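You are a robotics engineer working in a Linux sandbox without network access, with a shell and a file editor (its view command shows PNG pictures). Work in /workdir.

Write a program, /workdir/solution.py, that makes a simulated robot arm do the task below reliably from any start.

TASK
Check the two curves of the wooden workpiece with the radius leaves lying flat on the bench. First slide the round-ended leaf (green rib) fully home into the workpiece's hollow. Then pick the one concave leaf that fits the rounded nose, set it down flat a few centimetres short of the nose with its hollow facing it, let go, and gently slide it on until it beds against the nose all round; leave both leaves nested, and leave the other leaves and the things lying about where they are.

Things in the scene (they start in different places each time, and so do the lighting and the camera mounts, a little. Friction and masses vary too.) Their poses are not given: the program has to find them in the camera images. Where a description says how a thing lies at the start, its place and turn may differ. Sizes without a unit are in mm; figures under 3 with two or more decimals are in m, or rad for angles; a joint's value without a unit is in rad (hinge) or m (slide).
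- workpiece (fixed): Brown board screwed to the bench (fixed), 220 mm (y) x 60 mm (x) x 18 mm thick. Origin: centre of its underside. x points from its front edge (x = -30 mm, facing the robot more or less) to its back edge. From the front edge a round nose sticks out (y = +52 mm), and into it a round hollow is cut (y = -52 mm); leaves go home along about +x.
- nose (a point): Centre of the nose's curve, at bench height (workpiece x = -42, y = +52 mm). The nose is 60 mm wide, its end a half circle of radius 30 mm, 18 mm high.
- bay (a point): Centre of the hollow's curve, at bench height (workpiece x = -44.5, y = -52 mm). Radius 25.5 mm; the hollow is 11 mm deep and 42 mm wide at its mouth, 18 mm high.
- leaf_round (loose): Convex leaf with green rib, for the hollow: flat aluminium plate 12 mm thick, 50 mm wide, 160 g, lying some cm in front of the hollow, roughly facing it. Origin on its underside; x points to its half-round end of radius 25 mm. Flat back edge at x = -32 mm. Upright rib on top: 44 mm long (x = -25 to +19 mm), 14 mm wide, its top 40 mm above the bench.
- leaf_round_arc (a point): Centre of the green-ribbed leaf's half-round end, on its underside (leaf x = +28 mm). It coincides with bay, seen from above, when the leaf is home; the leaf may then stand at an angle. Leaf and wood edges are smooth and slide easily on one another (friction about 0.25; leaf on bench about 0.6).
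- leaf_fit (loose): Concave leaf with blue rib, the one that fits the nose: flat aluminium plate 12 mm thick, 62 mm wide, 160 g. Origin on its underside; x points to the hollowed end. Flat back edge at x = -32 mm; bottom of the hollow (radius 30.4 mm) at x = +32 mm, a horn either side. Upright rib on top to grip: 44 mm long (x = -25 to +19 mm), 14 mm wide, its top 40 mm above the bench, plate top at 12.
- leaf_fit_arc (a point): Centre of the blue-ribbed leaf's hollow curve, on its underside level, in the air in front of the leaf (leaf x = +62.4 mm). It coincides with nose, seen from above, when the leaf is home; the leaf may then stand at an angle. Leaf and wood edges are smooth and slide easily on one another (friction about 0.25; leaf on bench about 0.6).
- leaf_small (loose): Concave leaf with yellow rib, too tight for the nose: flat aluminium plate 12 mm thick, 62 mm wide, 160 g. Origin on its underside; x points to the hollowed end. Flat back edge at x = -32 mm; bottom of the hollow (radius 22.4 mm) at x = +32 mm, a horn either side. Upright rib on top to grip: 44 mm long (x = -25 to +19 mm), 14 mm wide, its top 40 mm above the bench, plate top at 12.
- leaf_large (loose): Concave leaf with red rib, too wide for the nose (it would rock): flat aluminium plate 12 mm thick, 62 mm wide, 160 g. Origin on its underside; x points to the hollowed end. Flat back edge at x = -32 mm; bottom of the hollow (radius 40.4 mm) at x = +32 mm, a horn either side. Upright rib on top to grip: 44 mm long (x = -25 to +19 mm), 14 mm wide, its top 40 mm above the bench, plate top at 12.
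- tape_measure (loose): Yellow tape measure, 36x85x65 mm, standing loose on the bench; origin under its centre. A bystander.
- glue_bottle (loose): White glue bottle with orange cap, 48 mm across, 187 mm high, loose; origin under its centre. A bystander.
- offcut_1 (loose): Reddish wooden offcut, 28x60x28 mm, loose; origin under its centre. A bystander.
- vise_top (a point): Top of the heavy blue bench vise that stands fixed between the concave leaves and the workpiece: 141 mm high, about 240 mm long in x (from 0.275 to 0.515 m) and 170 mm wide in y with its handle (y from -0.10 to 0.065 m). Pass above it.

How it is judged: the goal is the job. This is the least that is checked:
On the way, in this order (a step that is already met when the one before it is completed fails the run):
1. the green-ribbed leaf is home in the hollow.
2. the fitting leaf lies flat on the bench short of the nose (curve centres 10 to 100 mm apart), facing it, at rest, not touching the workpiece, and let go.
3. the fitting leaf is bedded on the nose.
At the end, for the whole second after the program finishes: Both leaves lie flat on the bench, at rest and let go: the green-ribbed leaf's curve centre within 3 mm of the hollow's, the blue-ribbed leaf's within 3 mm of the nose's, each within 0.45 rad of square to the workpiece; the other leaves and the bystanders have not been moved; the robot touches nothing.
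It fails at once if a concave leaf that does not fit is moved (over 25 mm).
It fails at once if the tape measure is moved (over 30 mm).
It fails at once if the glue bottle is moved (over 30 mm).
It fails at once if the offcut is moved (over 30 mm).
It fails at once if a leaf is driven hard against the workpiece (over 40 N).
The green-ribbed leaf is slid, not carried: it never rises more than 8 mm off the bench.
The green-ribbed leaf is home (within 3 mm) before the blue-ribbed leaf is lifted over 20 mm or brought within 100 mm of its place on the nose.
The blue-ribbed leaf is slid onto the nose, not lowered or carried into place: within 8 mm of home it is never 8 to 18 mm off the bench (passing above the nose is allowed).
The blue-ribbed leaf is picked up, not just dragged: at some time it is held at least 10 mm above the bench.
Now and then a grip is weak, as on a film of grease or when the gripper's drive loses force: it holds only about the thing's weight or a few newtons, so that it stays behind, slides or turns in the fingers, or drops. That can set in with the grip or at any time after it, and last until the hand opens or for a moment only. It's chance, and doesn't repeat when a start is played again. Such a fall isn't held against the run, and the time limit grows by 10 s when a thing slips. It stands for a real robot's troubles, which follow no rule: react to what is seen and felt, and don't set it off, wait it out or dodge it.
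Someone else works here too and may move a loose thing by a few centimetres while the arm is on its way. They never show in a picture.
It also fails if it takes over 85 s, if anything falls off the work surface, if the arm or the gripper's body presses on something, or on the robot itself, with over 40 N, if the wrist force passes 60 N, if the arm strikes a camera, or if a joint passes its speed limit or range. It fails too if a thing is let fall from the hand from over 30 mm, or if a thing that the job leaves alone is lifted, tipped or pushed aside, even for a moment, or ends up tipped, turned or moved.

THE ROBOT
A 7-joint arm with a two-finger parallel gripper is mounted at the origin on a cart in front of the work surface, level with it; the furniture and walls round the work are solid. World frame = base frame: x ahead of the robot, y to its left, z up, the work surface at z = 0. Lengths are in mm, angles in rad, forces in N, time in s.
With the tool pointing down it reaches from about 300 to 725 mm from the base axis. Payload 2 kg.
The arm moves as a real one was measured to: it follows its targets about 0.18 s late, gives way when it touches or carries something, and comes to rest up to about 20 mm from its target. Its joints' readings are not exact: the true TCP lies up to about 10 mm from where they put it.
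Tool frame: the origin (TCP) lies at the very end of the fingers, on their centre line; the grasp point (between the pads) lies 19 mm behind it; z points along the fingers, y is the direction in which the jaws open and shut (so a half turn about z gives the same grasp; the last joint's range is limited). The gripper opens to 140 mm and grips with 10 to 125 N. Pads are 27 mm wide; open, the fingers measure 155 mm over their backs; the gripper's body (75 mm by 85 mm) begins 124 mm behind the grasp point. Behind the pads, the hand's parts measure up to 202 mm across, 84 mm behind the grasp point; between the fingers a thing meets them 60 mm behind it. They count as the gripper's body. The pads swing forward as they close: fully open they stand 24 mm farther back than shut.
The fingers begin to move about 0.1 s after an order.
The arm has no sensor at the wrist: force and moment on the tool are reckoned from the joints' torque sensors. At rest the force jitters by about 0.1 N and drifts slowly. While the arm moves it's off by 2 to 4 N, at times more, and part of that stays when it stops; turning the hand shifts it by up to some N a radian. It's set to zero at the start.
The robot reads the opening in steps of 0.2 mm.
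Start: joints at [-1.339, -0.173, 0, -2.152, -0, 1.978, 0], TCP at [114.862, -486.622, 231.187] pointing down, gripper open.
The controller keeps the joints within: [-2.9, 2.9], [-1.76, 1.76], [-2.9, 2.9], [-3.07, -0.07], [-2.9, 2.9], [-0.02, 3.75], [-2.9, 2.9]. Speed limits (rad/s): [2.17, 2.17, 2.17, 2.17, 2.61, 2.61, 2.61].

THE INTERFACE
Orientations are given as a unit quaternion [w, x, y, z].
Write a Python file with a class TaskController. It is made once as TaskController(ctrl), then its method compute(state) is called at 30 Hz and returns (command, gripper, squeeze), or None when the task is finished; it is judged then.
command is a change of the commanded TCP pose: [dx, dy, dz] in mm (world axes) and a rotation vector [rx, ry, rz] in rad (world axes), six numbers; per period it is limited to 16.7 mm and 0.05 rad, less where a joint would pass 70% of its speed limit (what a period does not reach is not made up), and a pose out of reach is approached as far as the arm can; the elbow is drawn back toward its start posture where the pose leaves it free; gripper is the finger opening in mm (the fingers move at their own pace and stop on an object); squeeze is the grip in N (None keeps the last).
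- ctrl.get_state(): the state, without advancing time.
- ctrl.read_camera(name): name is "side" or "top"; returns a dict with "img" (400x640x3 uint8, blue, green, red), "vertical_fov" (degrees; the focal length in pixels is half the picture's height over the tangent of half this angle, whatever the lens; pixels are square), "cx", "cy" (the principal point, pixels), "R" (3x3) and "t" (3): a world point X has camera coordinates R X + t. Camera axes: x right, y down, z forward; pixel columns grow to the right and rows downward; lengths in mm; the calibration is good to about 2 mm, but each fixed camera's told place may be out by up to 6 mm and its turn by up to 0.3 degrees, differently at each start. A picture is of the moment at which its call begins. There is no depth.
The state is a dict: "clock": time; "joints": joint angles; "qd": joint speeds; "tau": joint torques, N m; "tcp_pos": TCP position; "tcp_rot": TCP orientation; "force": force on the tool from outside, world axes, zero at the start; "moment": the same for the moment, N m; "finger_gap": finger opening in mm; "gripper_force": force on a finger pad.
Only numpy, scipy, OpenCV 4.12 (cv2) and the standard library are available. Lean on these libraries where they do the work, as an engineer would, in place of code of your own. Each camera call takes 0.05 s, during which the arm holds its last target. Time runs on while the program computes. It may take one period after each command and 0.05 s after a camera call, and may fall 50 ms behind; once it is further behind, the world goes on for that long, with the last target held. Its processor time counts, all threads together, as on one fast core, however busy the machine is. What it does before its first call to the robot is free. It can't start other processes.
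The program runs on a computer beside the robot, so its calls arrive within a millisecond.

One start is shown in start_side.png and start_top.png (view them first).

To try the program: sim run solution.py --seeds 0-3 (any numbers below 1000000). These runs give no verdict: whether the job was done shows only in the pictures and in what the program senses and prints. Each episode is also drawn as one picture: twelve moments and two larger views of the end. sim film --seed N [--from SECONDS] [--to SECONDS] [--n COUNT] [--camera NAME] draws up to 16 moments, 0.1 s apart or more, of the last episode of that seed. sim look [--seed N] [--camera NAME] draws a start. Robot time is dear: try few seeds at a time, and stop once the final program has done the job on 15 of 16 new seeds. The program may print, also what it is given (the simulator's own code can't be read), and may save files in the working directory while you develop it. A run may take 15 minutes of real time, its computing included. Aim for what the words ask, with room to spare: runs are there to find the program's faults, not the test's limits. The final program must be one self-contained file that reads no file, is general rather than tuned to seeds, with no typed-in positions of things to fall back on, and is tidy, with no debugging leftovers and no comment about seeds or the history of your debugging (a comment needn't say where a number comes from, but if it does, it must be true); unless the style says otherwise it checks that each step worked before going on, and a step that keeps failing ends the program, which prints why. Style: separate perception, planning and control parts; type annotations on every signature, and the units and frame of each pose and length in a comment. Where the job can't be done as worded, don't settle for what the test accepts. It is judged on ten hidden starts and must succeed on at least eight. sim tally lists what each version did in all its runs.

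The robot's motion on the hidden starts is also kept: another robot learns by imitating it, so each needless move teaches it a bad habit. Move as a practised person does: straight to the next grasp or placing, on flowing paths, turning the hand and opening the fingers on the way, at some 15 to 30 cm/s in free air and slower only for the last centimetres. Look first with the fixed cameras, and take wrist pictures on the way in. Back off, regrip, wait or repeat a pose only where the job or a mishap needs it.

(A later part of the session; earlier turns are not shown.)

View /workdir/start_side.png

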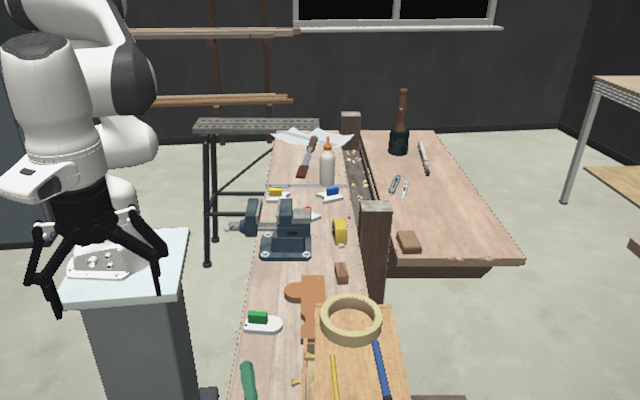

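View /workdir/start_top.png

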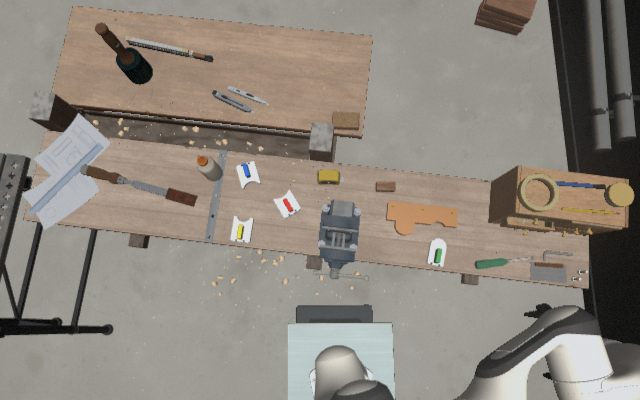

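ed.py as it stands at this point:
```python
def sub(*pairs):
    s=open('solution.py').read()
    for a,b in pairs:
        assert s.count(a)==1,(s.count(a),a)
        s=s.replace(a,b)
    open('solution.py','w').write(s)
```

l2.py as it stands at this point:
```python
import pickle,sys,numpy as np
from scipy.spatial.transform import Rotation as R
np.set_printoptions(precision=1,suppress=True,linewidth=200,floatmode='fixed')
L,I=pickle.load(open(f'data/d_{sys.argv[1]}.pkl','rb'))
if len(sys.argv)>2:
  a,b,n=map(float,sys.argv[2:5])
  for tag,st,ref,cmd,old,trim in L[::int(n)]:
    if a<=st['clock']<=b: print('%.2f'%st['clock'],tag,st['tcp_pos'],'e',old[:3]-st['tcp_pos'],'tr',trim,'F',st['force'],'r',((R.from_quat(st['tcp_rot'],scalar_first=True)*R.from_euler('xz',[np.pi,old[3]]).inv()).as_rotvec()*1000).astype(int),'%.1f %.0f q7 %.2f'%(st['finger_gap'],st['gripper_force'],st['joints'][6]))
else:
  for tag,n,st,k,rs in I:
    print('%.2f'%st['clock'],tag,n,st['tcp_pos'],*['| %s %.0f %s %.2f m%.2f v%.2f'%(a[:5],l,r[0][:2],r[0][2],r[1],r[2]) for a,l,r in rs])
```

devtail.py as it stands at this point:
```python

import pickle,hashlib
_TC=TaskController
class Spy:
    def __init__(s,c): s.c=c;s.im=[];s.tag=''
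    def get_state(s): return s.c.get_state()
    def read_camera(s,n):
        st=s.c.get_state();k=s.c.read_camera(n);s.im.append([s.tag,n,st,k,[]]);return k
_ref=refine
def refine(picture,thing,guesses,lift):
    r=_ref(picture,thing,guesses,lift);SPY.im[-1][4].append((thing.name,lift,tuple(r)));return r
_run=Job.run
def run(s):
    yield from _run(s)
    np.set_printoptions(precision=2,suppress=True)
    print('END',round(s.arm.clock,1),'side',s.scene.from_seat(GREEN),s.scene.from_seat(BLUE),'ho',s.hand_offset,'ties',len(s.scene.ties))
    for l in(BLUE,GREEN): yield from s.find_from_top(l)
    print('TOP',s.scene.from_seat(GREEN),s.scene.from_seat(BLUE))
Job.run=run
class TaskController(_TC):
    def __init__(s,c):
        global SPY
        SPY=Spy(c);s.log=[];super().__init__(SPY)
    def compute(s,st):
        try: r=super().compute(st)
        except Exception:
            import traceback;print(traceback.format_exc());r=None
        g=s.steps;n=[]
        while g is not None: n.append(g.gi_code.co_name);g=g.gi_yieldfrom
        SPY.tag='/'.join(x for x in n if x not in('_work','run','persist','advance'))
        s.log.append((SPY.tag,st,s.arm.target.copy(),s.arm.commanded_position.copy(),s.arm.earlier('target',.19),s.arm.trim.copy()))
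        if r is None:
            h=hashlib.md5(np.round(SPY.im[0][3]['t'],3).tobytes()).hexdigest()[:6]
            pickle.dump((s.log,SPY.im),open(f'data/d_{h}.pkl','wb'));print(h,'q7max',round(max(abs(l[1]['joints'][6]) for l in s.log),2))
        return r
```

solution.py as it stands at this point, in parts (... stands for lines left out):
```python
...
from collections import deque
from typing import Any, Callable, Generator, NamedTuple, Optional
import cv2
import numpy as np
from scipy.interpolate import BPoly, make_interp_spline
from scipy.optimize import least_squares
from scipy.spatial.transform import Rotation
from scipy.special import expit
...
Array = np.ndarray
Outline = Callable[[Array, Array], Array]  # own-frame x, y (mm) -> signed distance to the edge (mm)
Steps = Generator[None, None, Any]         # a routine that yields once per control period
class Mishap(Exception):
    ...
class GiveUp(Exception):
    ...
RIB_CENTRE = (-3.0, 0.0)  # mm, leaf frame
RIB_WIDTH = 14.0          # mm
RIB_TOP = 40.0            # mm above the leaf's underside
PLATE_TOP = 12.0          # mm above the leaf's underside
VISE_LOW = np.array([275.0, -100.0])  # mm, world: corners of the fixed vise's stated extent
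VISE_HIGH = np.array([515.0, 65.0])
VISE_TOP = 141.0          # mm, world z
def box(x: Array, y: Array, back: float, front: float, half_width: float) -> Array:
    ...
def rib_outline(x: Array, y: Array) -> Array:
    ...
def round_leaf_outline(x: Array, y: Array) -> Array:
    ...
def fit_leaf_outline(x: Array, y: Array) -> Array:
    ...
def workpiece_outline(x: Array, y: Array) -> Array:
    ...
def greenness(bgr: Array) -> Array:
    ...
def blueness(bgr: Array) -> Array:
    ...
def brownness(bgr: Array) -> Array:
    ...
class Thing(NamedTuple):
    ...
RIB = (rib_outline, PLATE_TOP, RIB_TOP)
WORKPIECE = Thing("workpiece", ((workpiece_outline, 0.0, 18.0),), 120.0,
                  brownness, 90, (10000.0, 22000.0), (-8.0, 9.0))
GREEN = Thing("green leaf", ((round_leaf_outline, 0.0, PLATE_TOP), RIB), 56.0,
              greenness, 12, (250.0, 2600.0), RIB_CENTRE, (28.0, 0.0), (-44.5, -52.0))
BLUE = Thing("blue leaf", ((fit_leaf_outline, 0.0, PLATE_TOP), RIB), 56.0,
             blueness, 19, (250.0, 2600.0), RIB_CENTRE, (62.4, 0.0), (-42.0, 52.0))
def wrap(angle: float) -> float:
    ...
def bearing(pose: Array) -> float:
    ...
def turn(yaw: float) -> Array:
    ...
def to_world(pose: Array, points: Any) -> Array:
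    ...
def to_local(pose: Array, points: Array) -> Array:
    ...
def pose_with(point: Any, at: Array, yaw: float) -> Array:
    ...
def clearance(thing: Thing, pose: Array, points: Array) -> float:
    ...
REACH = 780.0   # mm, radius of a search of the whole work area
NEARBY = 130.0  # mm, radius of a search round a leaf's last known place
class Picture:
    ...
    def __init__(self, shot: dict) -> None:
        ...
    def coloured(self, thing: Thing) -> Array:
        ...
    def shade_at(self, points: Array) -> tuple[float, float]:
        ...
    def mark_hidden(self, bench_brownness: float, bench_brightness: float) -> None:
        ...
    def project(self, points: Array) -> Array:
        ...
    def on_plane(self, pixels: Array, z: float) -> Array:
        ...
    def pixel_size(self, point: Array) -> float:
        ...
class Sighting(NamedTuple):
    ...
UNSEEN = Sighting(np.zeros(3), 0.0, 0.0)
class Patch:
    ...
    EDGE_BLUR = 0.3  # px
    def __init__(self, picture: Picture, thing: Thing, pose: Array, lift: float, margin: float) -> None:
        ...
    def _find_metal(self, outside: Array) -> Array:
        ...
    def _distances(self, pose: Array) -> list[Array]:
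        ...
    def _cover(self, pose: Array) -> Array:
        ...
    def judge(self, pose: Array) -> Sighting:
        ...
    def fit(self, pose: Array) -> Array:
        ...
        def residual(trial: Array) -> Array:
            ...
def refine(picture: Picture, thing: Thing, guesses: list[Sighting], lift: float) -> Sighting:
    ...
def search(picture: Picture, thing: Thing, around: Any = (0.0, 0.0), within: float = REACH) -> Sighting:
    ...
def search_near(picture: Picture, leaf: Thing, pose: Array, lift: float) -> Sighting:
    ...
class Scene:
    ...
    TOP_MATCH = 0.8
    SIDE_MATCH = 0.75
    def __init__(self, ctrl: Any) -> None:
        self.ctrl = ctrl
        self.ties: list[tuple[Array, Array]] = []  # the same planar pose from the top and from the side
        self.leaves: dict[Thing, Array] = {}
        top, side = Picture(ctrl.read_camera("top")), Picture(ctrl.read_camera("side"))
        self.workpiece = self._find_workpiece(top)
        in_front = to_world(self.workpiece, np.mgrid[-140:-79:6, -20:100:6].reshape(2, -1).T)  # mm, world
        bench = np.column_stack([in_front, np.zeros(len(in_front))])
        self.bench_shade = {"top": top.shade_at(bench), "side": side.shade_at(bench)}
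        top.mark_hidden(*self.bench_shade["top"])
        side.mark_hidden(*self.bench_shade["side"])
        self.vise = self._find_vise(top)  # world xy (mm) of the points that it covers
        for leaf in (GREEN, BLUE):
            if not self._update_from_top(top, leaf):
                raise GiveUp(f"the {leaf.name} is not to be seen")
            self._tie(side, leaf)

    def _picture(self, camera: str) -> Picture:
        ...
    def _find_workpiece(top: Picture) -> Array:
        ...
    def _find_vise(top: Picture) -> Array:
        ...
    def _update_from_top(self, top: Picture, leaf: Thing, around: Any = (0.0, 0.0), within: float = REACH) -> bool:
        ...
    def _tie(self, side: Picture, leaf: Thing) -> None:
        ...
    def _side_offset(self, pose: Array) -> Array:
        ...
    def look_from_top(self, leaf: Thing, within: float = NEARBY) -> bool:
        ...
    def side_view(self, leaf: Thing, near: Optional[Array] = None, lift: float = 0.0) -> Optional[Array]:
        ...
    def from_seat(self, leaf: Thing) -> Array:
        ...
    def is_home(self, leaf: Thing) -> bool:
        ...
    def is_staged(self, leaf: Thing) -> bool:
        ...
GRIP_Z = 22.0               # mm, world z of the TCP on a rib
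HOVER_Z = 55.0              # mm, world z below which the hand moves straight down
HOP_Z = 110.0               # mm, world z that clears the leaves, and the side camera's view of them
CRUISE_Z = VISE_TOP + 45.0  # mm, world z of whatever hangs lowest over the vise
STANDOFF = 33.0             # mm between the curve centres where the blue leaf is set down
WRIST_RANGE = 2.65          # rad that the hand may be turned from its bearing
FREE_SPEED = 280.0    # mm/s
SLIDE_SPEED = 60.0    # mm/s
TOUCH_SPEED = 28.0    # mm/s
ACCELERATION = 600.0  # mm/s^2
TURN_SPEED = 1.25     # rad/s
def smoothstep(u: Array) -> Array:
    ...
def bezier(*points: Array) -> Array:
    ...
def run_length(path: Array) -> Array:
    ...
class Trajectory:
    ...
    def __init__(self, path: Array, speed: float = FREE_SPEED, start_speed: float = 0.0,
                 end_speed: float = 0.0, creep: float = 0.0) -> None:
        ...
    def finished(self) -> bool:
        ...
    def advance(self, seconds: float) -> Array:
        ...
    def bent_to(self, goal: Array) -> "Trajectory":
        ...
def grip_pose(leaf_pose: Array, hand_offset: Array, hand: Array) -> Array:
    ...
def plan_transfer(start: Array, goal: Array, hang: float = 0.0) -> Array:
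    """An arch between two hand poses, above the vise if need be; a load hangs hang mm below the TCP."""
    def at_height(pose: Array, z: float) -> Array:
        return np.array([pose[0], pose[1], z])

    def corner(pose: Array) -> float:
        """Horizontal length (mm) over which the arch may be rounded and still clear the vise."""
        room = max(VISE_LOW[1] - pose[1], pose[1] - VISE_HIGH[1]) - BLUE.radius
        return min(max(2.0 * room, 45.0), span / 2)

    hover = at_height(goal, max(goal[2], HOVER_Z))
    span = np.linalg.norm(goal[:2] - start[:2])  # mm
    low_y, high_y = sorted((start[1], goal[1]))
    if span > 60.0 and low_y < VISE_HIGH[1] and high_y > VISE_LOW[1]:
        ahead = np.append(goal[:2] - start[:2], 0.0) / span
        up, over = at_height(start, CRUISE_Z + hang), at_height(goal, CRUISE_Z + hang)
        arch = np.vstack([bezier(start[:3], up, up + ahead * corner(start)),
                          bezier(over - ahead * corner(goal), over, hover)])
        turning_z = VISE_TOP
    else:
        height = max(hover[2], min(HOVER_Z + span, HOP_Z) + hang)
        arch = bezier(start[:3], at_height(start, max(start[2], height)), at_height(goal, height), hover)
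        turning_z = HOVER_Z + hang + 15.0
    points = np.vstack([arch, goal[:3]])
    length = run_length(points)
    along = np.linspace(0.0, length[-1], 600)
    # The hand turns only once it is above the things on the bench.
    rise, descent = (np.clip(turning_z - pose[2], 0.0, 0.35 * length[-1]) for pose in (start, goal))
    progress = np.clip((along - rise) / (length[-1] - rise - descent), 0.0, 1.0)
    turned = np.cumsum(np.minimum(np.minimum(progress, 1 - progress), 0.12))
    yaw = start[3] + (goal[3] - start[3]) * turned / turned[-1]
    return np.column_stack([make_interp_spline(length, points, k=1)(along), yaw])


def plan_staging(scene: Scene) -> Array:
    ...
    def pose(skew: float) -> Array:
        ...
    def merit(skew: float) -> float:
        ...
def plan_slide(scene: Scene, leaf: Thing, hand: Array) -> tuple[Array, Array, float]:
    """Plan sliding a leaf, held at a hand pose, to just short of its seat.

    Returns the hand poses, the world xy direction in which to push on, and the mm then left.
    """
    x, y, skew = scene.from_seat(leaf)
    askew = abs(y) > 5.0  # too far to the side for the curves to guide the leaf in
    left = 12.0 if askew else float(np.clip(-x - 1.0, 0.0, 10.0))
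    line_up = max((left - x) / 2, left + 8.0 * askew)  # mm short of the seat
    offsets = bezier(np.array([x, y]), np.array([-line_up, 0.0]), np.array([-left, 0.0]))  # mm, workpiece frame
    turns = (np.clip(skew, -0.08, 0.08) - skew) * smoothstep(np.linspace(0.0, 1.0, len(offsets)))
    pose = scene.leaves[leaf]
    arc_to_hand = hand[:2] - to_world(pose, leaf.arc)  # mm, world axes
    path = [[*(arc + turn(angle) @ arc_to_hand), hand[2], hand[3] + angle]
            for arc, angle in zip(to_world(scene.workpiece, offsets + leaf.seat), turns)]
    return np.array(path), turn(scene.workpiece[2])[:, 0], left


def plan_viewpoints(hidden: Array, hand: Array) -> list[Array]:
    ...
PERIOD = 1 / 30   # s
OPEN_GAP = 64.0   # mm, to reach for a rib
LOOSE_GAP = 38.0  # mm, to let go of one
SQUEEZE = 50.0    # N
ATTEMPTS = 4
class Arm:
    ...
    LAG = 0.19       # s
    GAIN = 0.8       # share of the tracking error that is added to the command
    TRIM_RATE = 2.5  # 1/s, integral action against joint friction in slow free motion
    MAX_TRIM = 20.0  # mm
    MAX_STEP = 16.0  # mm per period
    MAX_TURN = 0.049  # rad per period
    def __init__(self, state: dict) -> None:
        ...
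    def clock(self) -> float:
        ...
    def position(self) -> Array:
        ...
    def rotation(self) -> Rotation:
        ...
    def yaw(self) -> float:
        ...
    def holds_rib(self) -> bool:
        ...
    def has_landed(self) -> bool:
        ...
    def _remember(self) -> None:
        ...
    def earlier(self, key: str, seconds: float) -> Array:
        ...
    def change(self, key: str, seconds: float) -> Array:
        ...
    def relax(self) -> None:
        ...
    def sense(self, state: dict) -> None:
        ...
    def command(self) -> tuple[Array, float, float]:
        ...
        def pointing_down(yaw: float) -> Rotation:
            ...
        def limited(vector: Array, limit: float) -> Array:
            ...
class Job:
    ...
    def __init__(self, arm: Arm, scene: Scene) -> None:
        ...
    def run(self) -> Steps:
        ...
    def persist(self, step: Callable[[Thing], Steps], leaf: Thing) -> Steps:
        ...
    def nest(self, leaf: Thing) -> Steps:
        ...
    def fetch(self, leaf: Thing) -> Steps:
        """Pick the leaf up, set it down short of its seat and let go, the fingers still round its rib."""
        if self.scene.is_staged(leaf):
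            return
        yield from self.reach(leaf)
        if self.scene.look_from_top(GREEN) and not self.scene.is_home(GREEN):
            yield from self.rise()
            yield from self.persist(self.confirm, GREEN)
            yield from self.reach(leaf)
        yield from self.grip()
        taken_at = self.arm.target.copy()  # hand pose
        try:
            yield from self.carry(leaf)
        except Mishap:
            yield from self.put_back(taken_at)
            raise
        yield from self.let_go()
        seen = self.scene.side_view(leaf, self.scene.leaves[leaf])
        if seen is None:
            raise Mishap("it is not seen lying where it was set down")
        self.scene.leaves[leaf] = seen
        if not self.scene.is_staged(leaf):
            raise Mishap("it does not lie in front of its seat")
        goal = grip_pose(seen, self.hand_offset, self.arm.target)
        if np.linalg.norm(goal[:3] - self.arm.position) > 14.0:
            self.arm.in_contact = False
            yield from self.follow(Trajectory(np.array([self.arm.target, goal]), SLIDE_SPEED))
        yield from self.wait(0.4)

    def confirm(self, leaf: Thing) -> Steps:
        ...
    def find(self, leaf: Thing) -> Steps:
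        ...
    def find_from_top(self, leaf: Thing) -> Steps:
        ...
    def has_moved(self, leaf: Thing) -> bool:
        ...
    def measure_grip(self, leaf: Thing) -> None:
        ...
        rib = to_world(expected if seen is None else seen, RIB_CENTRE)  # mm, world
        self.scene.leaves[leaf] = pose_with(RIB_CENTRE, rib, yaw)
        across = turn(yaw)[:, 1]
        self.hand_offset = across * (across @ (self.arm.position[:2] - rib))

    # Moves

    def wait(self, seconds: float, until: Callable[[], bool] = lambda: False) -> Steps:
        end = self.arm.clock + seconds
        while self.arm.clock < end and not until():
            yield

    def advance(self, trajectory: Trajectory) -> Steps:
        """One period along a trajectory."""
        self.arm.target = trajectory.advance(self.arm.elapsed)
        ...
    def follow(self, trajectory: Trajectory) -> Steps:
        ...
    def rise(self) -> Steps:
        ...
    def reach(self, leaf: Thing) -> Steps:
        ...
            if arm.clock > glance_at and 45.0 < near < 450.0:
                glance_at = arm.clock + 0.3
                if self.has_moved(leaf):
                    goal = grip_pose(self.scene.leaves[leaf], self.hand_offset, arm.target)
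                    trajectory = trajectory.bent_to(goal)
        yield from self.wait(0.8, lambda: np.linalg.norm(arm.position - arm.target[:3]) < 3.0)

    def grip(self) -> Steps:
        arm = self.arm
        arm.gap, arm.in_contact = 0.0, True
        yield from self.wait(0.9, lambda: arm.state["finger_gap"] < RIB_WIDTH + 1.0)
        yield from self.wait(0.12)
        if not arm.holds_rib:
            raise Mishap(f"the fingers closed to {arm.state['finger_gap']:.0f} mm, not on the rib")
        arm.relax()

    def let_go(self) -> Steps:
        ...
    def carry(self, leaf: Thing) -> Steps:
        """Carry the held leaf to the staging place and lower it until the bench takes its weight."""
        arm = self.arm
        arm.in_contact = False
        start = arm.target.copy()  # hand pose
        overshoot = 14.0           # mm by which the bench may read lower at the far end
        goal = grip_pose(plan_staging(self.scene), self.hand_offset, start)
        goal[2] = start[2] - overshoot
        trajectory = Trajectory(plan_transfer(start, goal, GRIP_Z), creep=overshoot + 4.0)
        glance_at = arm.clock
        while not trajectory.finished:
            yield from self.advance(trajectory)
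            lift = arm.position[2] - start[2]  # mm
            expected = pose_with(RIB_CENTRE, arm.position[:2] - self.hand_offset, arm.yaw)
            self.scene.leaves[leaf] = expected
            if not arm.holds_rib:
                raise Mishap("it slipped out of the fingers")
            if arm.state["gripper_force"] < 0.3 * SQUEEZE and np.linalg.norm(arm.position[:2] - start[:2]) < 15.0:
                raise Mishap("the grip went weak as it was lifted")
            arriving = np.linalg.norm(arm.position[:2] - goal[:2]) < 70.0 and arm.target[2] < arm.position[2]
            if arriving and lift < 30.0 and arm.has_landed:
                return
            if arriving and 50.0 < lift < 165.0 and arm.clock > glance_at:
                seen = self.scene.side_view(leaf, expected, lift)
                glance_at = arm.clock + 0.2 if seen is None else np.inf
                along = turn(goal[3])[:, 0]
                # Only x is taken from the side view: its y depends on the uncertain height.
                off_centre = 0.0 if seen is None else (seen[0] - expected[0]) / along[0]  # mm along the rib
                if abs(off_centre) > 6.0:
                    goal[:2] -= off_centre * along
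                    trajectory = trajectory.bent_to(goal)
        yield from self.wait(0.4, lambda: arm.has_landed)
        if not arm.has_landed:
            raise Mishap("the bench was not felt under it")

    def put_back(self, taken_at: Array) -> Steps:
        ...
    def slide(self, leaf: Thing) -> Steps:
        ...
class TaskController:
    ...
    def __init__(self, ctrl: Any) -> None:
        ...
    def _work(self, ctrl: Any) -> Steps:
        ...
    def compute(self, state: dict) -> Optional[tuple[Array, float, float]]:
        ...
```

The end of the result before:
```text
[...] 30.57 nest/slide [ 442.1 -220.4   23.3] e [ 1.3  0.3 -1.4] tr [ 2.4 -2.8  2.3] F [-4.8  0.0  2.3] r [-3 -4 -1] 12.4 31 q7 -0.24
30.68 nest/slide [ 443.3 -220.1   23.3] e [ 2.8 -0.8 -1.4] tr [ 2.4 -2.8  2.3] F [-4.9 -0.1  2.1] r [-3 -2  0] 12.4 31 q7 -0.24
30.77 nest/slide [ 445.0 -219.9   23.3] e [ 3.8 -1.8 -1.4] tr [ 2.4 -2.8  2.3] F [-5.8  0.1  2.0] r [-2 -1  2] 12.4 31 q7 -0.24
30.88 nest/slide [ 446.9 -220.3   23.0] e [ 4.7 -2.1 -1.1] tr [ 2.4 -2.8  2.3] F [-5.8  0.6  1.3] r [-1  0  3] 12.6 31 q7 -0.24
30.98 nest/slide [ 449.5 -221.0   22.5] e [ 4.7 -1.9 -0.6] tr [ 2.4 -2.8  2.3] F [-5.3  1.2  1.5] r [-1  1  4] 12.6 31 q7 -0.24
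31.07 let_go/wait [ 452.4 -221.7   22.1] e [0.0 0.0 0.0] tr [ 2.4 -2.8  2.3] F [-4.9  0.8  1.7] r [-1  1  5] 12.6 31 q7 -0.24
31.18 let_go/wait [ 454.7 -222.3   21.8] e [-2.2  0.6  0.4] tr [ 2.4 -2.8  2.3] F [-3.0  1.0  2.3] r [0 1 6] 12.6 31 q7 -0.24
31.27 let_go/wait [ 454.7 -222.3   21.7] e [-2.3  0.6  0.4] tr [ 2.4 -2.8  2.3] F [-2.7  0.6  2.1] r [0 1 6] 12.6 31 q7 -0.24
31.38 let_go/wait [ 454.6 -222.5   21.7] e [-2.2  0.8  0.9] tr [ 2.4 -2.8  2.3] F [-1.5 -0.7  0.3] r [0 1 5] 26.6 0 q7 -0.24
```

```bash
cd /workdir; python3 - <<'E'
from ed import sub
sub(('0.3 * SQUEEZE','0.75 * SQUEEZE'),
('''    def grip(self) -> Steps:
''','''    def grip(self) -> Steps:
        """Close the fingers and check that the rib is between them."""
'''),
('''    def wait(self, seconds: float, until: Callable[[], bool] = lambda: False) -> Steps:
''','''    def wait(self, seconds: float, until: Callable[[], bool] = lambda: False) -> Steps:
        """Hold the target for some seconds, or until a condition is met."""
'''),
('''    left = 12.0 if askew else float(np.clip(-x - 1.0, 0.0, 10.0))
''','''    left = 12.0 if askew else float(np.clip(-x - 1.0, 0.0, 10.0))  # mm short of the seat
'''),
('''        self.leaves: dict[Thing, Array] = {}
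''','''        self.leaves: dict[Thing, Array] = {}       # planar poses, world
'''),
('''        yield from self.wait(0.4)

''','''        yield from self.wait(0.4)  # the leaf lies at rest, untouched

'''),
('''    hover = at_height(goal, max(goal[2], HOVER_Z))
''','''    hover = at_height(goal, max(goal[2], HOVER_Z))  # mm, world
'''))
E
sim run solution.py --seeds 1000-1007 | grep -v drawn
```

```text
seed 1000: ran (19.18 s, 0.08 s of it while the program computed)
  peaks (forces smoothed over 0.04 s; joint_speed as a share of its limit): {'wrist_N': 11.94, 'joint_speed': 0.34}; upsets: ['leaf_fit was moved 30 mm at 7.2 s']
  printed:
    7.5 s: the blue leaf has been moved
    green leaf seen 0.8 mm from home
    blue leaf seen 0.6 mm from home
seed 1001: ran (18.66 s, 0.11 s of it while the program computed)
  peaks (forces smoothed over 0.04 s; joint_speed as a share of its limit): {'wrist_N': 10.27, 'joint_speed': 0.32}; upsets: ['leaf_fit was moved 31 mm at 7.9 s']
  printed:
    7.9 s: the blue leaf has been moved
    green leaf seen 1.7 mm from home
    blue leaf seen 1.1 mm from home
seed 1002: ran (18.9 s, 0.1 s of it while the program computed)
  peaks (forces smoothed over 0.04 s; joint_speed as a share of its limit): {'wrist_N': 11.04, 'joint_speed': 0.32}
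  printed:
    green leaf seen 1.5 mm from home
    blue leaf seen 1.6 mm from home
seed 1003: ran (18.57 s, 0.12 s of it while the program computed)
  peaks (forces smoothed over 0.04 s; joint_speed as a share of its limit): {'wrist_N': 11.08, 'joint_speed': 0.32}; upsets: ['leaf_fit was moved 34 mm at 7.1 s']
  printed:
    7.3 s: the blue leaf has been moved
    green leaf seen 1.7 mm from home
    blue leaf seen 2.1 mm from home
seed 1004: ran (18.98 s, 0.08 s of it while the program computed)
  peaks (forces smoothed over 0.04 s; joint_speed as a share of its limit): {'wrist_N': 11.21, 'joint_speed': 0.39}; upsets: ['leaf_fit was moved 32 mm at 7.0 s']
  printed:
    green leaf seen 2.6 mm from home
    blue leaf seen 0.7 mm from home
seed 1005: ran (55.22 s, 0.17 s of it while the program computed)
  peaks (forces smoothed over 0.04 s; joint_speed as a share of its limit): {'wrist_N': 12.35, 'joint_speed': 0.69}
  printed:
    green leaf seen 0.8 mm from home
    26.6 s, blue leaf, attempt 1: the fingers slid along the rib
    37.6 s, blue leaf, attempt 2: it does not stay home
    43.0 s, blue leaf, attempt 3: it stopped 4 mm short of home
    52.4 s, blue leaf, attempt 4: the fingers slid along the rib
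    Stopped: step 'confirm' failed 4 times on the blue leaf
seed 1006: ran (24.72 s, 0.17 s of it while the program computed)
  peaks (forces smoothed over 0.04 s; joint_speed as a share of its limit): {'wrist_N': 11.32, 'joint_speed': 0.4}; upsets: ['leaf_fit was moved 27 mm at 7.0 s']
  printed:
    9.2 s, blue leaf, attempt 1: the fingers closed to 0 mm, not on the rib
    green leaf seen 0.4 mm from home
    blue leaf seen 0.1 mm from home
seed 1007: ran (19.57 s, 0.12 s of it while the program computed)
  peaks (forces smoothed over 0.04 s; joint_speed as a share of its limit): {'wrist_N': 11.47, 'joint_speed': 0.43}; upsets: ['leaf_fit was moved 19 mm at 7.2 s']
  printed:
    7.5 s: the blue leaf has been moved
    green leaf seen 0.9 mm from home
    blue leaf seen 0.9 mm from home
8 run
```

```bash
cd /workdir; cp pics/film_*_1005.png pics/a.png; sim film --seed 1005 --from 7 --to 19 --n 16 --camera side; cp $(ls -t pics/part*1005* | head -1) pics/b.png; sim tally | tail -2
```

View /workdir/pics/a.png

```text
picture: /workdir/pics/part_1_1005.png
version 10, inj.py: 1 runs, on seeds 30; peak wrist force 9 N, highest fall 14 mm, largest shift of a thing to be left alone 0 mm
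version 11, solution.py as it stands: 8 runs, on seeds 1000-1007; peak wrist force 12 N, highest fall 0 mm, largest shift of a thing to be left alone 6 mm
```

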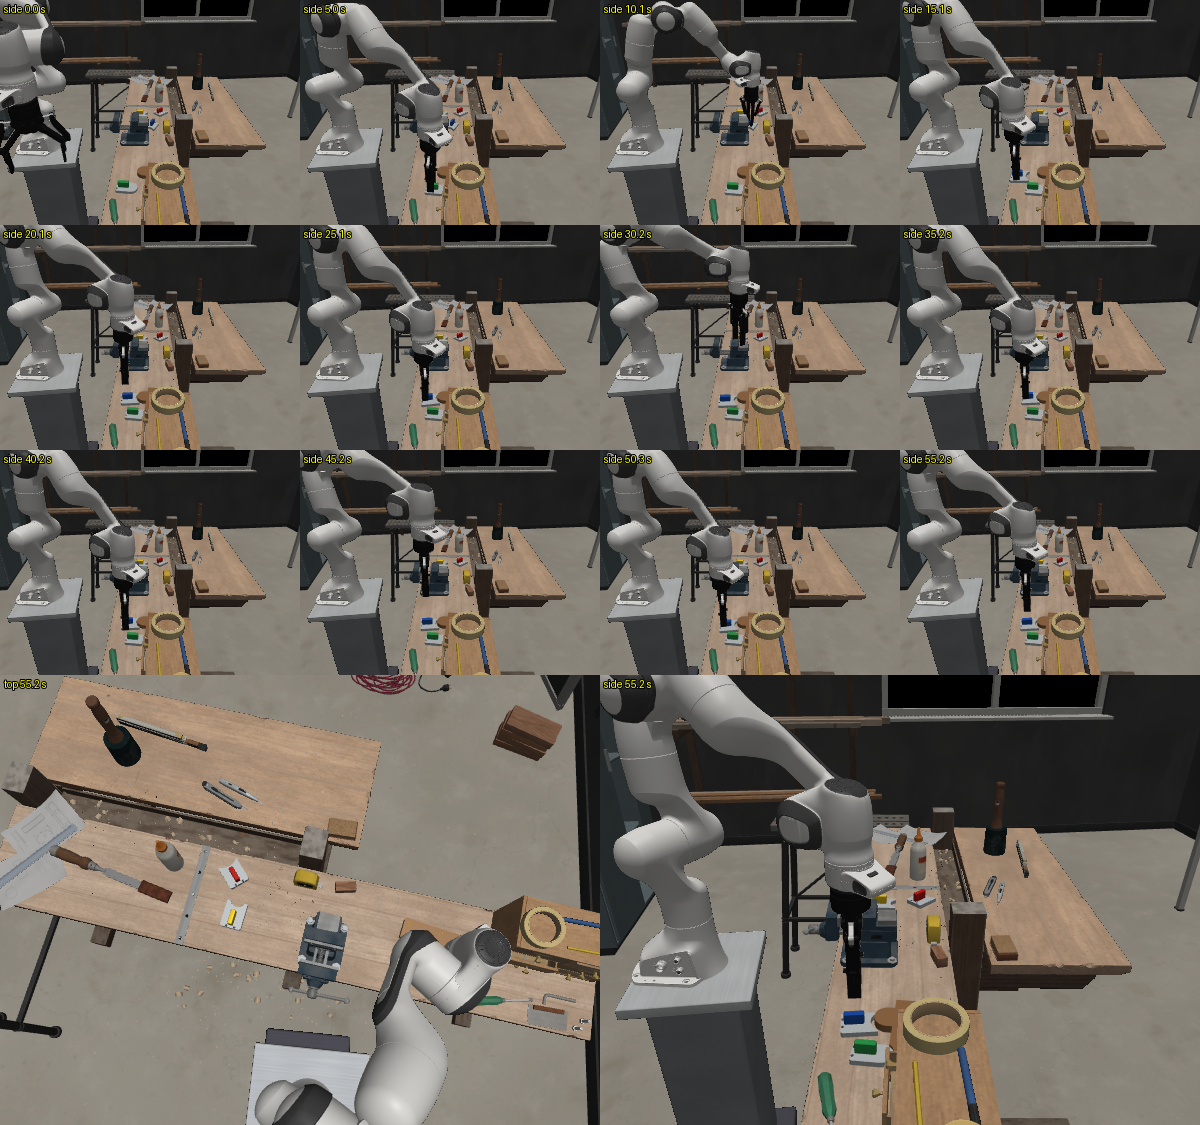

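```bash
cd /workdir; cat solution.py devtail.py | sed "s/try: r=super().compute(st)/try: r=super().compute(st) if st['clock']<28.5 else None/" > dev.py; sim run dev.py --seeds 1005 | tee o.txt; sim tally | tail -1; h=$(grep q7max o.txt | awk '{print $1}'); python3 l2.py $h; python3 l2.py $h 12.5 20 4;  python3 l2.py $h 24.3 27 4
```

```text
seed 1005: ran (29.8 s, 0.23 s of it while the program computed)
  peaks (forces smoothed over 0.04 s; joint_speed as a share of its limit): {'wrist_N': 11.63, 'joint_speed': 0.69}
  printed:
    green leaf seen 0.8 mm from home
    7b4aba q7max 2.32
seed 1005 drawn, picture: /workdir/pics/film_39_1005.png
1 run
version 12, dev.py: 1 runs, on seeds 1005; peak wrist force 12 N, highest fall 0 mm, largest shift of a thing to be left alone 0 mm
0.00  top [ 114.5 -485.0  229.5]
0.05  side [ 114.5 -485.0  229.5] | workp 0 [ 482.1 -341.1] -0.22 m1.00 v1.00 | green 0 [ 364.6 -360.0] -0.22 m0.98 v1.00 | green 0 [ 371.3 -344.7] -0.24 m0.97 v1.00 | blue  0 [543.1 118.1] -2.11 m0.99 v1.00 | blue  0 [551.4 136.3] -2.11 m0.96 v0.81
0.62 nest/reach top [ 133.5 -476.5  218.3] | green 0 [ 364.5 -360.0] -0.22 m0.98 v1.00
0.93 nest/reach top [ 197.1 -445.2  186.7] | green 0 [ 364.6 -360.0] -0.22 m0.98 v1.00
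1.25 nest/reach side [ 259.9 -409.2  150.6] | green 0 [ 371.3 -344.7] -0.24 m0.97 v1.00
1.57 nest/reach side [ 326.0 -376.0  104.0] | green 0 [ 371.3 -344.6] -0.24 m0.97 v1.00
2.78 nest/grip/wait side [ 361.8 -359.8   22.4] | green 0 [ 370.7 -347.0] -0.23 m0.97 v0.75
4.47 nest/slide side [ 399.0 -374.0   22.8] | green 0 [ 407.2 -360.6] -0.24 m0.98 v0.61
5.88 fetch/reach top [ 431.8 -288.5  160.0] | blue  0 [543.1 118.1] -2.11 m0.99 v1.00
6.20 fetch/reach top [ 450.7 -215.5  176.9] | blue  0 [543.2 118.1] -2.11 m0.99 v1.00
6.52 fetch/reach top [ 473.8 -137.9  183.6] | blue  0 [543.2 118.1] -2.11 m0.99 v1.00
6.83 fetch/reach top [489.1 -63.2 180.8] | blue  0 [543.5 118.3] -2.12 m0.88 v0.86
7.15 fetch/reach side [507.5   8.8 185.2] | blue  0 [551.4 136.4] -2.11 m0.96 v0.80
7.47 fetch/reach side [524.4  66.3 180.3] | blue  0 [551.4 136.3] -2.11 m0.96 v0.81
7.78 fetch/reach side [534.5  93.7 145.8] | blue  0 [551.4 136.4] -2.11 m0.96 v0.81
8.10 fetch/reach side [535.1 101.1  60.5] | blue  0 [551.9 137.1] -2.12 m0.95 v0.81
9.38 fetch/reach/wait top [539.5 108.8  17.8] | green 0 [ 401.0 -375.8] -0.24 m0.98 v0.95
12.37 fetch/carry side [ 383.5 -213.8  181.0] | blue  162 [ 367.6 -185.7] -0.45 m0.95 v0.61
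14.12 fetch/let_go/wait side [ 365.0 -297.8   18.0] | blue  0 [ 348.5 -277.0] -0.12 m0.97 v0.65
15.83 nest/grip/wait side [ 336.4 -299.3   20.2] | blue  0 [ 347.3 -285.2] -0.05 m0.98 v0.75
18.12 nest/slide side [ 383.4 -280.2   20.3] | blue  0 [ 393.5 -265.9] -0.06 m0.98 v0.71
19.53 rise side [ 381.6 -286.7  101.8] | green 0 [ 407.3 -360.5] -0.24 m0.96 v0.86
19.58 rise side [ 381.6 -286.6  102.0] | blue  0 [ 391.9 -267.5] -0.06 m0.96 v0.96
19.63 rise top [ 381.7 -286.7  102.6] | blue  0 [ 569.6 -751.2] -1.66 m0.79 v0.11 | blue  0 [ 569.5 -751.4] -1.68 m0.79 v0.10
21.51 confirm/find_from_top/follow top [457.0 -82.4 183.8] | blue  0 [ 385.1 -283.0] -0.05 m0.98 v0.99
22.12 confirm/nest/reach top [ 448.1 -124.4  185.2] | blue  0 [ 385.0 -283.0] -0.05 m0.89 v0.75
22.44 confirm/nest/reach side [ 413.0 -207.8  182.9] | blue  0 [ 391.9 -267.5] -0.06 m0.96 v0.96
22.76 confirm/nest/reach side [ 388.7 -268.4  159.4] | blue  0 [ 391.9 -267.5] -0.06 m0.96 v0.96
23.07 confirm/nest/reach side [ 377.8 -296.6   83.0] | blue  0 [ 391.8 -267.3] -0.06 m0.96 v0.93
24.93 confirm/nest/grip/wait side [ 378.3 -289.7   20.9] | blue  0 [ 391.4 -274.7] 0.04 m0.97 v0.73
26.51 confirm/nest/slide side [ 380.8 -280.5   20.9] | blue  0 [ 393.5 -266.5] -0.04 m0.99 v0.71
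26.89 confirm/nest/let_go/wait top [ 378.8 -288.3   21.6] | blue  0 [ 569.1 -752.4] -1.70 m0.78 v0.11 | blue  0 [ 569.5 -751.8] -1.69 m0.79 v0.10
12.58 fetch/carry [ 363.5 -244.7  153.3] e [ 7.1 12.0 -6.6] tr [0.5 1.4 0.1] F [-1.6 -1.9 -1.2] r [11 -6 52] 11.7 49 q7 -0.31
12.72 fetch/carry [ 361.6 -262.9  129.2] e [ 9.0 16.2 -5.6] tr [0.4 1.2 0.1] F [-2.0 -3.5  1.3] r [ 0 -9 82] 11.7 49 q7 -0.39
12.85 fetch/carry [ 366.7 -273.5   97.4] e [10.8 15.0 -6.3] tr [0.4 1.0 0.1] F [-0.6 -2.9 -0.8] r [-1 -6 75] 11.7 49 q7 -0.42
12.98 fetch/carry [ 371.3 -276.9   63.6] e [10.9 14.3  1.3] tr [0.9 1.6 0.1] F [ 0.7 -2.6 -3.8] r [ 2  2 74] 11.7 49 q7 -0.46
13.12 fetch/carry [ 371.8 -279.8   39.8] e [11.0 16.8  7.4] tr [1.8 2.9 0.3] F [-0.4 -2.8 -3.3] r [-2 14 77] 11.7 49 q7 -0.48
13.25 fetch/carry [ 373.1 -280.1   30.5] e [ 9.6 17.2  5.1] tr [2.6 4.2 0.6] F [-0.3 -3.5 -2.5] r [-2 15 76] 11.7 49 q7 -0.49
13.38 fetch/carry [ 375.5 -280.3   29.0] e [ 7.2 17.4 -0.9] tr [3.3 5.7 0.6] F [-0.1 -3.6 -1.9] r [ 0  7 75] 11.7 49 q7 -0.50
13.52 fetch/carry [ 376.7 -279.8   25.8] e [ 6.0 16.8 -2.8] tr [3.9 7.3 0.5] F [-0.9 -2.9 -1.4] r [-1  5 75] 11.7 49 q7 -0.50
13.65 fetch/carry [ 376.5 -277.9   19.1] e [ 6.3 14.9  0.1] tr [4.5 8.8 0.5] F [-0.5 -2.3 -1.4] r [-1  8 76] 11.7 49 q7 -0.50
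13.78 fetch/let_go/wait [ 377.8 -278.0   17.9] e [-0.5  0.2 -0.1] tr [4.8 9.6 0.5] F [-2.7 -1.3  3.3] r [-3  5 76] 11.7 49 q7 -0.50
13.92 fetch/let_go/wait [ 376.4 -281.5   18.1] e [ 0.9  3.8 -0.3] tr [4.8 9.6 0.5] F [0.6 0.4 0.3] r [-1  1 78] 11.7 49 q7 -0.52
14.05 fetch/let_go/wait [ 367.2 -295.0   18.0] e [10.1 17.2  0.2] tr [4.8 9.6 0.5] F [-1.5 -3.7  0.3] r [-1  1 74] 25.7 0 q7 -0.55
14.23 fetch/follow [ 368.2 -293.8   17.8] e [ 9.1 16.0  1.4] tr [ 5.4 10.7  0.5] F [-0.5 -2.3  0.1] r [ 0  0 79] 37.9 0 q7 -0.55
14.37 fetch/follow [ 373.0 -287.6   17.8] e [2.0 9.1 1.7] tr [ 6.0 12.2  0.6] F [ 0.1 -1.0  0.4] r [ 0  0 88] 37.9 0 q7 -0.55
14.50 fetch/follow [ 370.9 -290.4   17.7] e [-2.3  9.7  2.2] tr [ 5.8 13.8  0.8] F [-0.5 -1.4  1.0] r [ 0  0 68] 37.9 0 q7 -0.56
14.63 fetch/follow [ 361.6 -298.5   16.6] e [-0.6 15.3  3.9] tr [ 5.6 15.4  1.0] F [ 0.4 -2.4  0.1] r [ 2  2 62] 37.9 0 q7 -0.60
14.77 fetch/follow [ 350.7 -301.1   15.2] e [ 2.7 15.4  5.8] tr [ 5.8 17.0  1.2] F [ 0.0 -2.5  0.4] r [ 6  7 65] 37.9 0 q7 -0.64
14.90 fetch/follow [ 344.9 -298.5   16.8] e [ 1.1 10.4  4.7] tr [ 6.0 18.5  1.6] F [ 1.0 -2.5  0.8] r [ 7  7 65] 37.9 0 q7 -0.66
15.03 fetch/wait [ 341.8 -297.5   19.5] e [-0.5  7.8  2.3] tr [ 5.7 19.1  1.8] F [ 1.0 -1.9  1.4] r [ 6  3 67] 37.9 0 q7 -0.68
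15.17 fetch/wait [ 337.7 -299.4   20.3] e [1.4 9.0 1.7] tr [ 5.4 19.2  1.8] F [-0.4 -2.4  1.5] r [ 6  2 68] 37.9 0 q7 -0.69
15.30 fetch/wait [ 335.4 -300.2   19.6] e [3.5 9.7 2.4] tr [ 5.4 19.2  1.8] F [ 0.3 -2.7  1.0] r [ 7  3 68] 37.9 0 q7 -0.70
15.43 fetch/wait [ 336.6 -298.7   19.5] e [2.4 8.2 2.5] tr [ 5.5 19.1  1.9] F [ 0.7 -2.4  1.2] r [ 8  4 72] 37.9 0 q7 -0.70
15.57 nest/grip/wait [ 337.5 -297.6   19.5] e [1.5 7.2 2.5] tr [ 5.5 19.1  1.9] F [ 0.4 -1.8  2.0] r [ 8  4 75] 37.9 0 q7 -0.70
15.70 nest/grip/wait [ 337.2 -298.6   20.0] e [1.7 8.2 2.0] tr [ 5.5 19.1  1.9] F [ 2.2 -2.1  1.7] r [ 7  2 73] 11.7 51 q7 -0.70
15.83 nest/slide/follow [ 336.4 -299.3   20.2] e [0.0 0.0 0.0] tr [ 5.5 19.1  1.9] F [ 1.1 -2.5  0.3] r [ 7  2 71] 11.7 51 q7 -0.70
16.02 nest/slide/follow [ 335.6 -299.9   20.0] e [ 1.2  1.2 -1.0] tr [ 5.5 19.1  1.9] F [ 2.3 -1.6  1.4] r [ 7  2 72] 11.7 51 q7 -0.70
16.15 nest/slide/follow [ 332.9 -304.1   19.9] e [ 6.6  9.1 -1.2] tr [ 5.5 19.1  1.9] F [ 1.0 -3.3  1.6] r [ 5  0 70] 11.7 51 q7 -0.71
16.28 nest/slide/follow [ 336.2 -300.5   19.9] e [ 8.2 11.8 -1.2] tr [ 5.5 19.1  1.9] F [ 0.3 -4.1  2.8] r [ 5  0 83] 11.7 51 q7 -0.71
16.42 nest/slide/follow [ 344.1 -291.6   19.9] e [ 5.5  9.0 -1.2] tr [ 5.5 19.1  1.9] F [ 0.6 -1.8  1.0] r [ 5  0 95] 11.7 51 q7 -0.69
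16.55 nest/slide/follow [ 350.0 -284.4   19.9] e [ 5.1  7.6 -1.2] tr [ 5.5 19.1  1.9] F [ 0.9 -2.8  0.6] r [ 5  0 91] 11.7 51 q7 -0.66
16.68 nest/slide/follow [ 353.6 -280.2   19.9] e [ 7.7  8.5 -1.2] tr [ 5.5 19.1  1.9] F [-0.3 -3.0 -0.0] r [ 5  0 90] 11.7 51 q7 -0.64
16.82 nest/slide/follow [ 357.9 -276.3   19.9] e [10.1  8.2 -1.2] tr [ 5.5 19.1  1.9] F [-0.5 -3.4 -0.3] r [ 4  0 91] 11.7 51 q7 -0.62
16.95 nest/slide [ 364.3 -273.8   19.9] e [ 9.1  6.6 -1.2] tr [ 5.5 19.1  1.9] F [-0.4 -2.4  0.1] r [ 3 -1 91] 11.7 51 q7 -0.60
17.08 nest/slide [ 369.5 -274.6   19.9] e [ 6.2  7.1 -1.2] tr [ 5.5 19.1  1.9] F [-0.7 -2.5  1.4] r [ 1 -3 90] 11.7 51 q7 -0.59
17.22 nest/slide [ 372.4 -276.5   19.9] e [ 6.9  8.2 -1.2] tr [ 5.5 19.1  1.9] F [-1.5 -2.1  1.4] r [ 0 -4 91] 11.7 51 q7 -0.59
17.35 nest/slide [ 375.2 -277.6   19.9] e [ 7.8  8.5 -1.2] tr [ 5.5 19.1  1.9] F [-1.8 -1.9  1.1] r [-1 -5 91] 11.7 51 q7 -0.59
17.48 nest/slide [ 379.6 -278.4   19.9] e [ 7.0  8.4 -1.2] tr [ 5.5 19.1  1.9] F [-2.6 -1.9  1.2] r [-3 -6 91] 11.7 51 q7 -0.59
17.62 nest/slide [ 383.1 -279.5   19.9] e [ 6.8  7.4 -1.2] tr [ 5.5 19.1  1.9] F [-4.1 -1.8  3.6] r [-3 -5 93] 11.7 52 q7 -0.59
17.75 nest/slide [ 383.2 -279.7   20.0] e [ 9.7  4.0 -1.2] tr [ 5.5 19.1  1.9] F [-5.4  0.1  4.6] r [ 2  1 92] 11.7 52 q7 -0.59
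17.88 nest/slide [ 383.3 -280.0   20.1] e [12.5  1.5 -1.4] tr [ 5.5 19.1  1.9] F [-7.2  1.8  6.0] r [ 5  5 92] 11.7 52 q7 -0.59
18.02 nest/slide [ 383.4 -280.1   20.3] e [13.0  0.1 -1.5] tr [ 5.5 19.1  1.9] F [-8.0  3.1  7.0] r [ 7  8 92] 11.7 52 q7 -0.59
18.20 nest/let_go/wait [ 383.4 -280.2   20.3] e [ 0.0  0.0 -0.0] tr [ 5.5 19.1  1.9] F [-8.0  4.0  7.4] r [ 8  9 92] 11.7 52 q7 -0.59
18.33 nest/let_go/wait [ 382.3 -280.9   20.2] e [1.1 0.7 0.2] tr [ 5.5 19.1  1.9] F [-3.1  5.1  7.7] r [ 9  9 89] 11.7 52 q7 -0.59
18.47 nest/let_go/wait [ 380.6 -286.2   20.7] e [2.8 6.0 1.2] tr [ 5.5 19.1  1.9] F [-1.7 -2.4  1.1] r [ 5  5 79] 34.0 0 q7 -0.59
18.60 rise [ 378.2 -291.8   21.0] e [ 5.2 11.6  0.8] tr [ 5.6 19.1  1.8] F [-0.3 -2.8  0.6] r [ 2  1 66] 37.9 0 q7 -0.59
18.73 rise [ 379.6 -290.2   21.1] e [ 3.8 10.0  3.1] tr [ 5.8 19.1  1.8] F [-0.7 -2.5  0.6] r [ 2  1 71] 37.9 0 q7 -0.59
18.87 rise [ 382.6 -288.1   24.9] e [ 0.8  7.9 10.3] tr [ 5.3 17.5  1.8] F [-0.2 -2.1 -1.3] r [ 1 -2 77] 37.9 0 q7 -0.59
19.00 rise [ 382.5 -287.8   42.2] e [ 0.9  7.6 14.9] tr [ 4.7 15.6  1.7] F [-0.8 -3.0 -2.3] r [ 5  0 76] 37.9 0 q7 -0.59
19.13 rise [ 383.5 -290.7   71.4] e [-0.0 10.5  7.1] tr [ 4.7 16.7  2.4] F [-0.0 -2.6 -0.6] r [ 6 -5 71] 37.9 0 q7 -0.59
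19.27 rise [ 383.5 -291.5   94.4] e [-0.1 11.3 -1.9] tr [ 4.7 18.3  2.4] F [ 0.4 -3.6  0.2] r [  0 -13  71] 37.9 0 q7 -0.59
19.40 rise [ 382.3 -288.8  102.0] e [ 1.1  8.6 -0.4] tr [ 4.7 19.3  2.2] F [-0.1 -3.2 -0.8] r [  1 -12  75] 37.9 0 q7 -0.59
19.53 confirm/find_from_top/follow [ 381.6 -286.7  101.8] e [1.8 6.5 5.4] tr [ 4.7 19.3  2.4] F [ 0.4 -2.9 -1.7] r [ 4 -8 78] 37.9 0 q7 -0.59
19.88 confirm/find_from_top/follow [ 382.8 -288.4  105.7] e [0.6 8.2 6.6] tr [ 4.5 19.3  2.7] F [-0.3 -2.2 -1.8] r [ 5 -8 77] 37.9 0 q7 -0.59
24.39 confirm/nest/reach/wait [ 378.6 -292.4   20.5] e [ 3.7 11.0  1.5] tr [ 7.2 18.4  0.8] F [-1.4 -3.9 -0.8] r [ 0  8 85] 64.0 0 q7 -0.69
24.52 confirm/nest/grip/wait [ 378.9 -292.0   20.5] e [ 3.3 10.5  1.5] tr [ 7.3 18.6  0.9] F [-1.6 -4.3 -0.5] r [ 0  8 86] 64.0 0 q7 -0.69
24.66 confirm/nest/grip/wait [ 379.2 -291.6   20.5] e [ 3.1 10.2  1.5] tr [ 7.3 18.6  0.9] F [-1.6 -4.2 -0.3] r [ 0  8 87] 41.6 0 q7 -0.69
24.79 confirm/nest/grip/wait [ 379.4 -291.3   20.7] e [2.9 9.9 1.3] tr [ 7.3 18.6  0.9] F [-7.1 -0.1  6.8] r [ 0  7 87] 12.0 48 q7 -0.69
24.93 confirm/nest/slide/follow [ 378.3 -289.7   20.9] e [0.0 0.0 0.0] tr [ 7.3 18.6  0.9] F [-1.9 -2.8  2.2] r [ 2  9 89] 11.7 49 q7 -0.69
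25.11 confirm/nest/slide/follow [ 377.6 -290.7   20.8] e [ 0.3  1.5 -1.2] tr [ 7.3 18.6  0.9] F [-1.1  0.3  4.0] r [ 2  8 86] 11.7 49 q7 -0.69
25.24 confirm/nest/slide/follow [ 373.8 -295.0   20.7] e [ 1.4  9.8 -1.3] tr [ 7.3 18.6  0.9] F [-1.2 -1.6  6.1] r [ 2  8 80] 11.7 49 q7 -0.69
25.38 confirm/nest/slide/follow [ 372.9 -295.5   20.5] e [-1.3 17.5 -1.2] tr [ 7.3 18.6  0.9] F [-1.0 -4.9  5.9] r [-1  2 97] 11.7 49 q7 -0.69
25.51 confirm/nest/slide [ 372.1 -290.5   20.6] e [-1.8 19.5 -1.2] tr [ 7.3 18.6  0.9] F [-1.1 -5.8  4.3] r [ -4  -2 101] 11.7 49 q7 -0.65
25.64 confirm/nest/slide [ 371.9 -282.2   20.6] e [ 1.0 14.4 -1.2] tr [ 7.3 18.6  0.9] F [-1.1 -3.5  4.6] r [-2 -1 98] 11.7 49 q7 -0.61
25.77 confirm/nest/slide [ 373.1 -279.8   20.6] e [ 3.2 11.4 -1.2] tr [ 7.3 18.6  0.9] F [-1.1 -3.4  4.4] r [-1 -1 90] 11.7 49 q7 -0.59
25.91 confirm/nest/slide [ 373.3 -279.8   20.7] e [ 6.7 10.6 -1.3] tr [ 7.3 18.6  0.9] F [-1.6 -3.0  2.6] r [-1 -1 90] 11.7 49 q7 -0.59
26.04 confirm/nest/slide [ 375.0 -279.4   20.7] e [ 8.6  9.3 -1.4] tr [ 7.3 18.6  0.9] F [-1.6 -2.2  1.7] r [-2 -2 92] 11.7 49 q7 -0.59
26.18 confirm/nest/slide [ 379.8 -280.0   20.7] e [ 7.4  9.1 -1.4] tr [ 7.3 18.6  0.9] F [-2.0 -1.8  2.1] r [-3 -4 92] 11.7 49 q7 -0.58
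26.31 confirm/nest/slide [ 380.7 -280.2   20.8] e [ 9.5  5.4 -1.4] tr [ 7.3 18.6  0.9] F [-6.3 -0.7  5.0] r [ 1  2 93] 11.7 49 q7 -0.58
26.44 confirm/nest/slide [ 380.7 -280.4   20.9] e [12.5  2.3 -1.5] tr [ 7.3 18.6  0.9] F [-7.6  1.7  6.1] r [ 4  7 93] 11.7 49 q7 -0.58
26.62 confirm/nest/let_go/wait [ 380.8 -280.6   21.0] e [-0.0  0.1 -0.0] tr [ 7.3 18.6  0.9] F [-8.5  3.2  7.0] r [ 7 10 92] 11.7 49 q7 -0.58
26.76 confirm/nest/let_go/wait [ 379.7 -281.7   20.9] e [ 1.1  1.2 -0.0] tr [ 7.3 18.6  0.9] F [-2.9  5.8  6.2] r [ 7 10 90] 11.7 50 q7 -0.59
26.89 confirm/find_from_top/follow [ 378.8 -288.3   21.6] e [2.0 7.8 0.8] tr [ 7.3 18.6  0.9] F [ 0.3 -2.4 -1.2] r [ 1  3 78] 37.6 0 q7 -0.59
```

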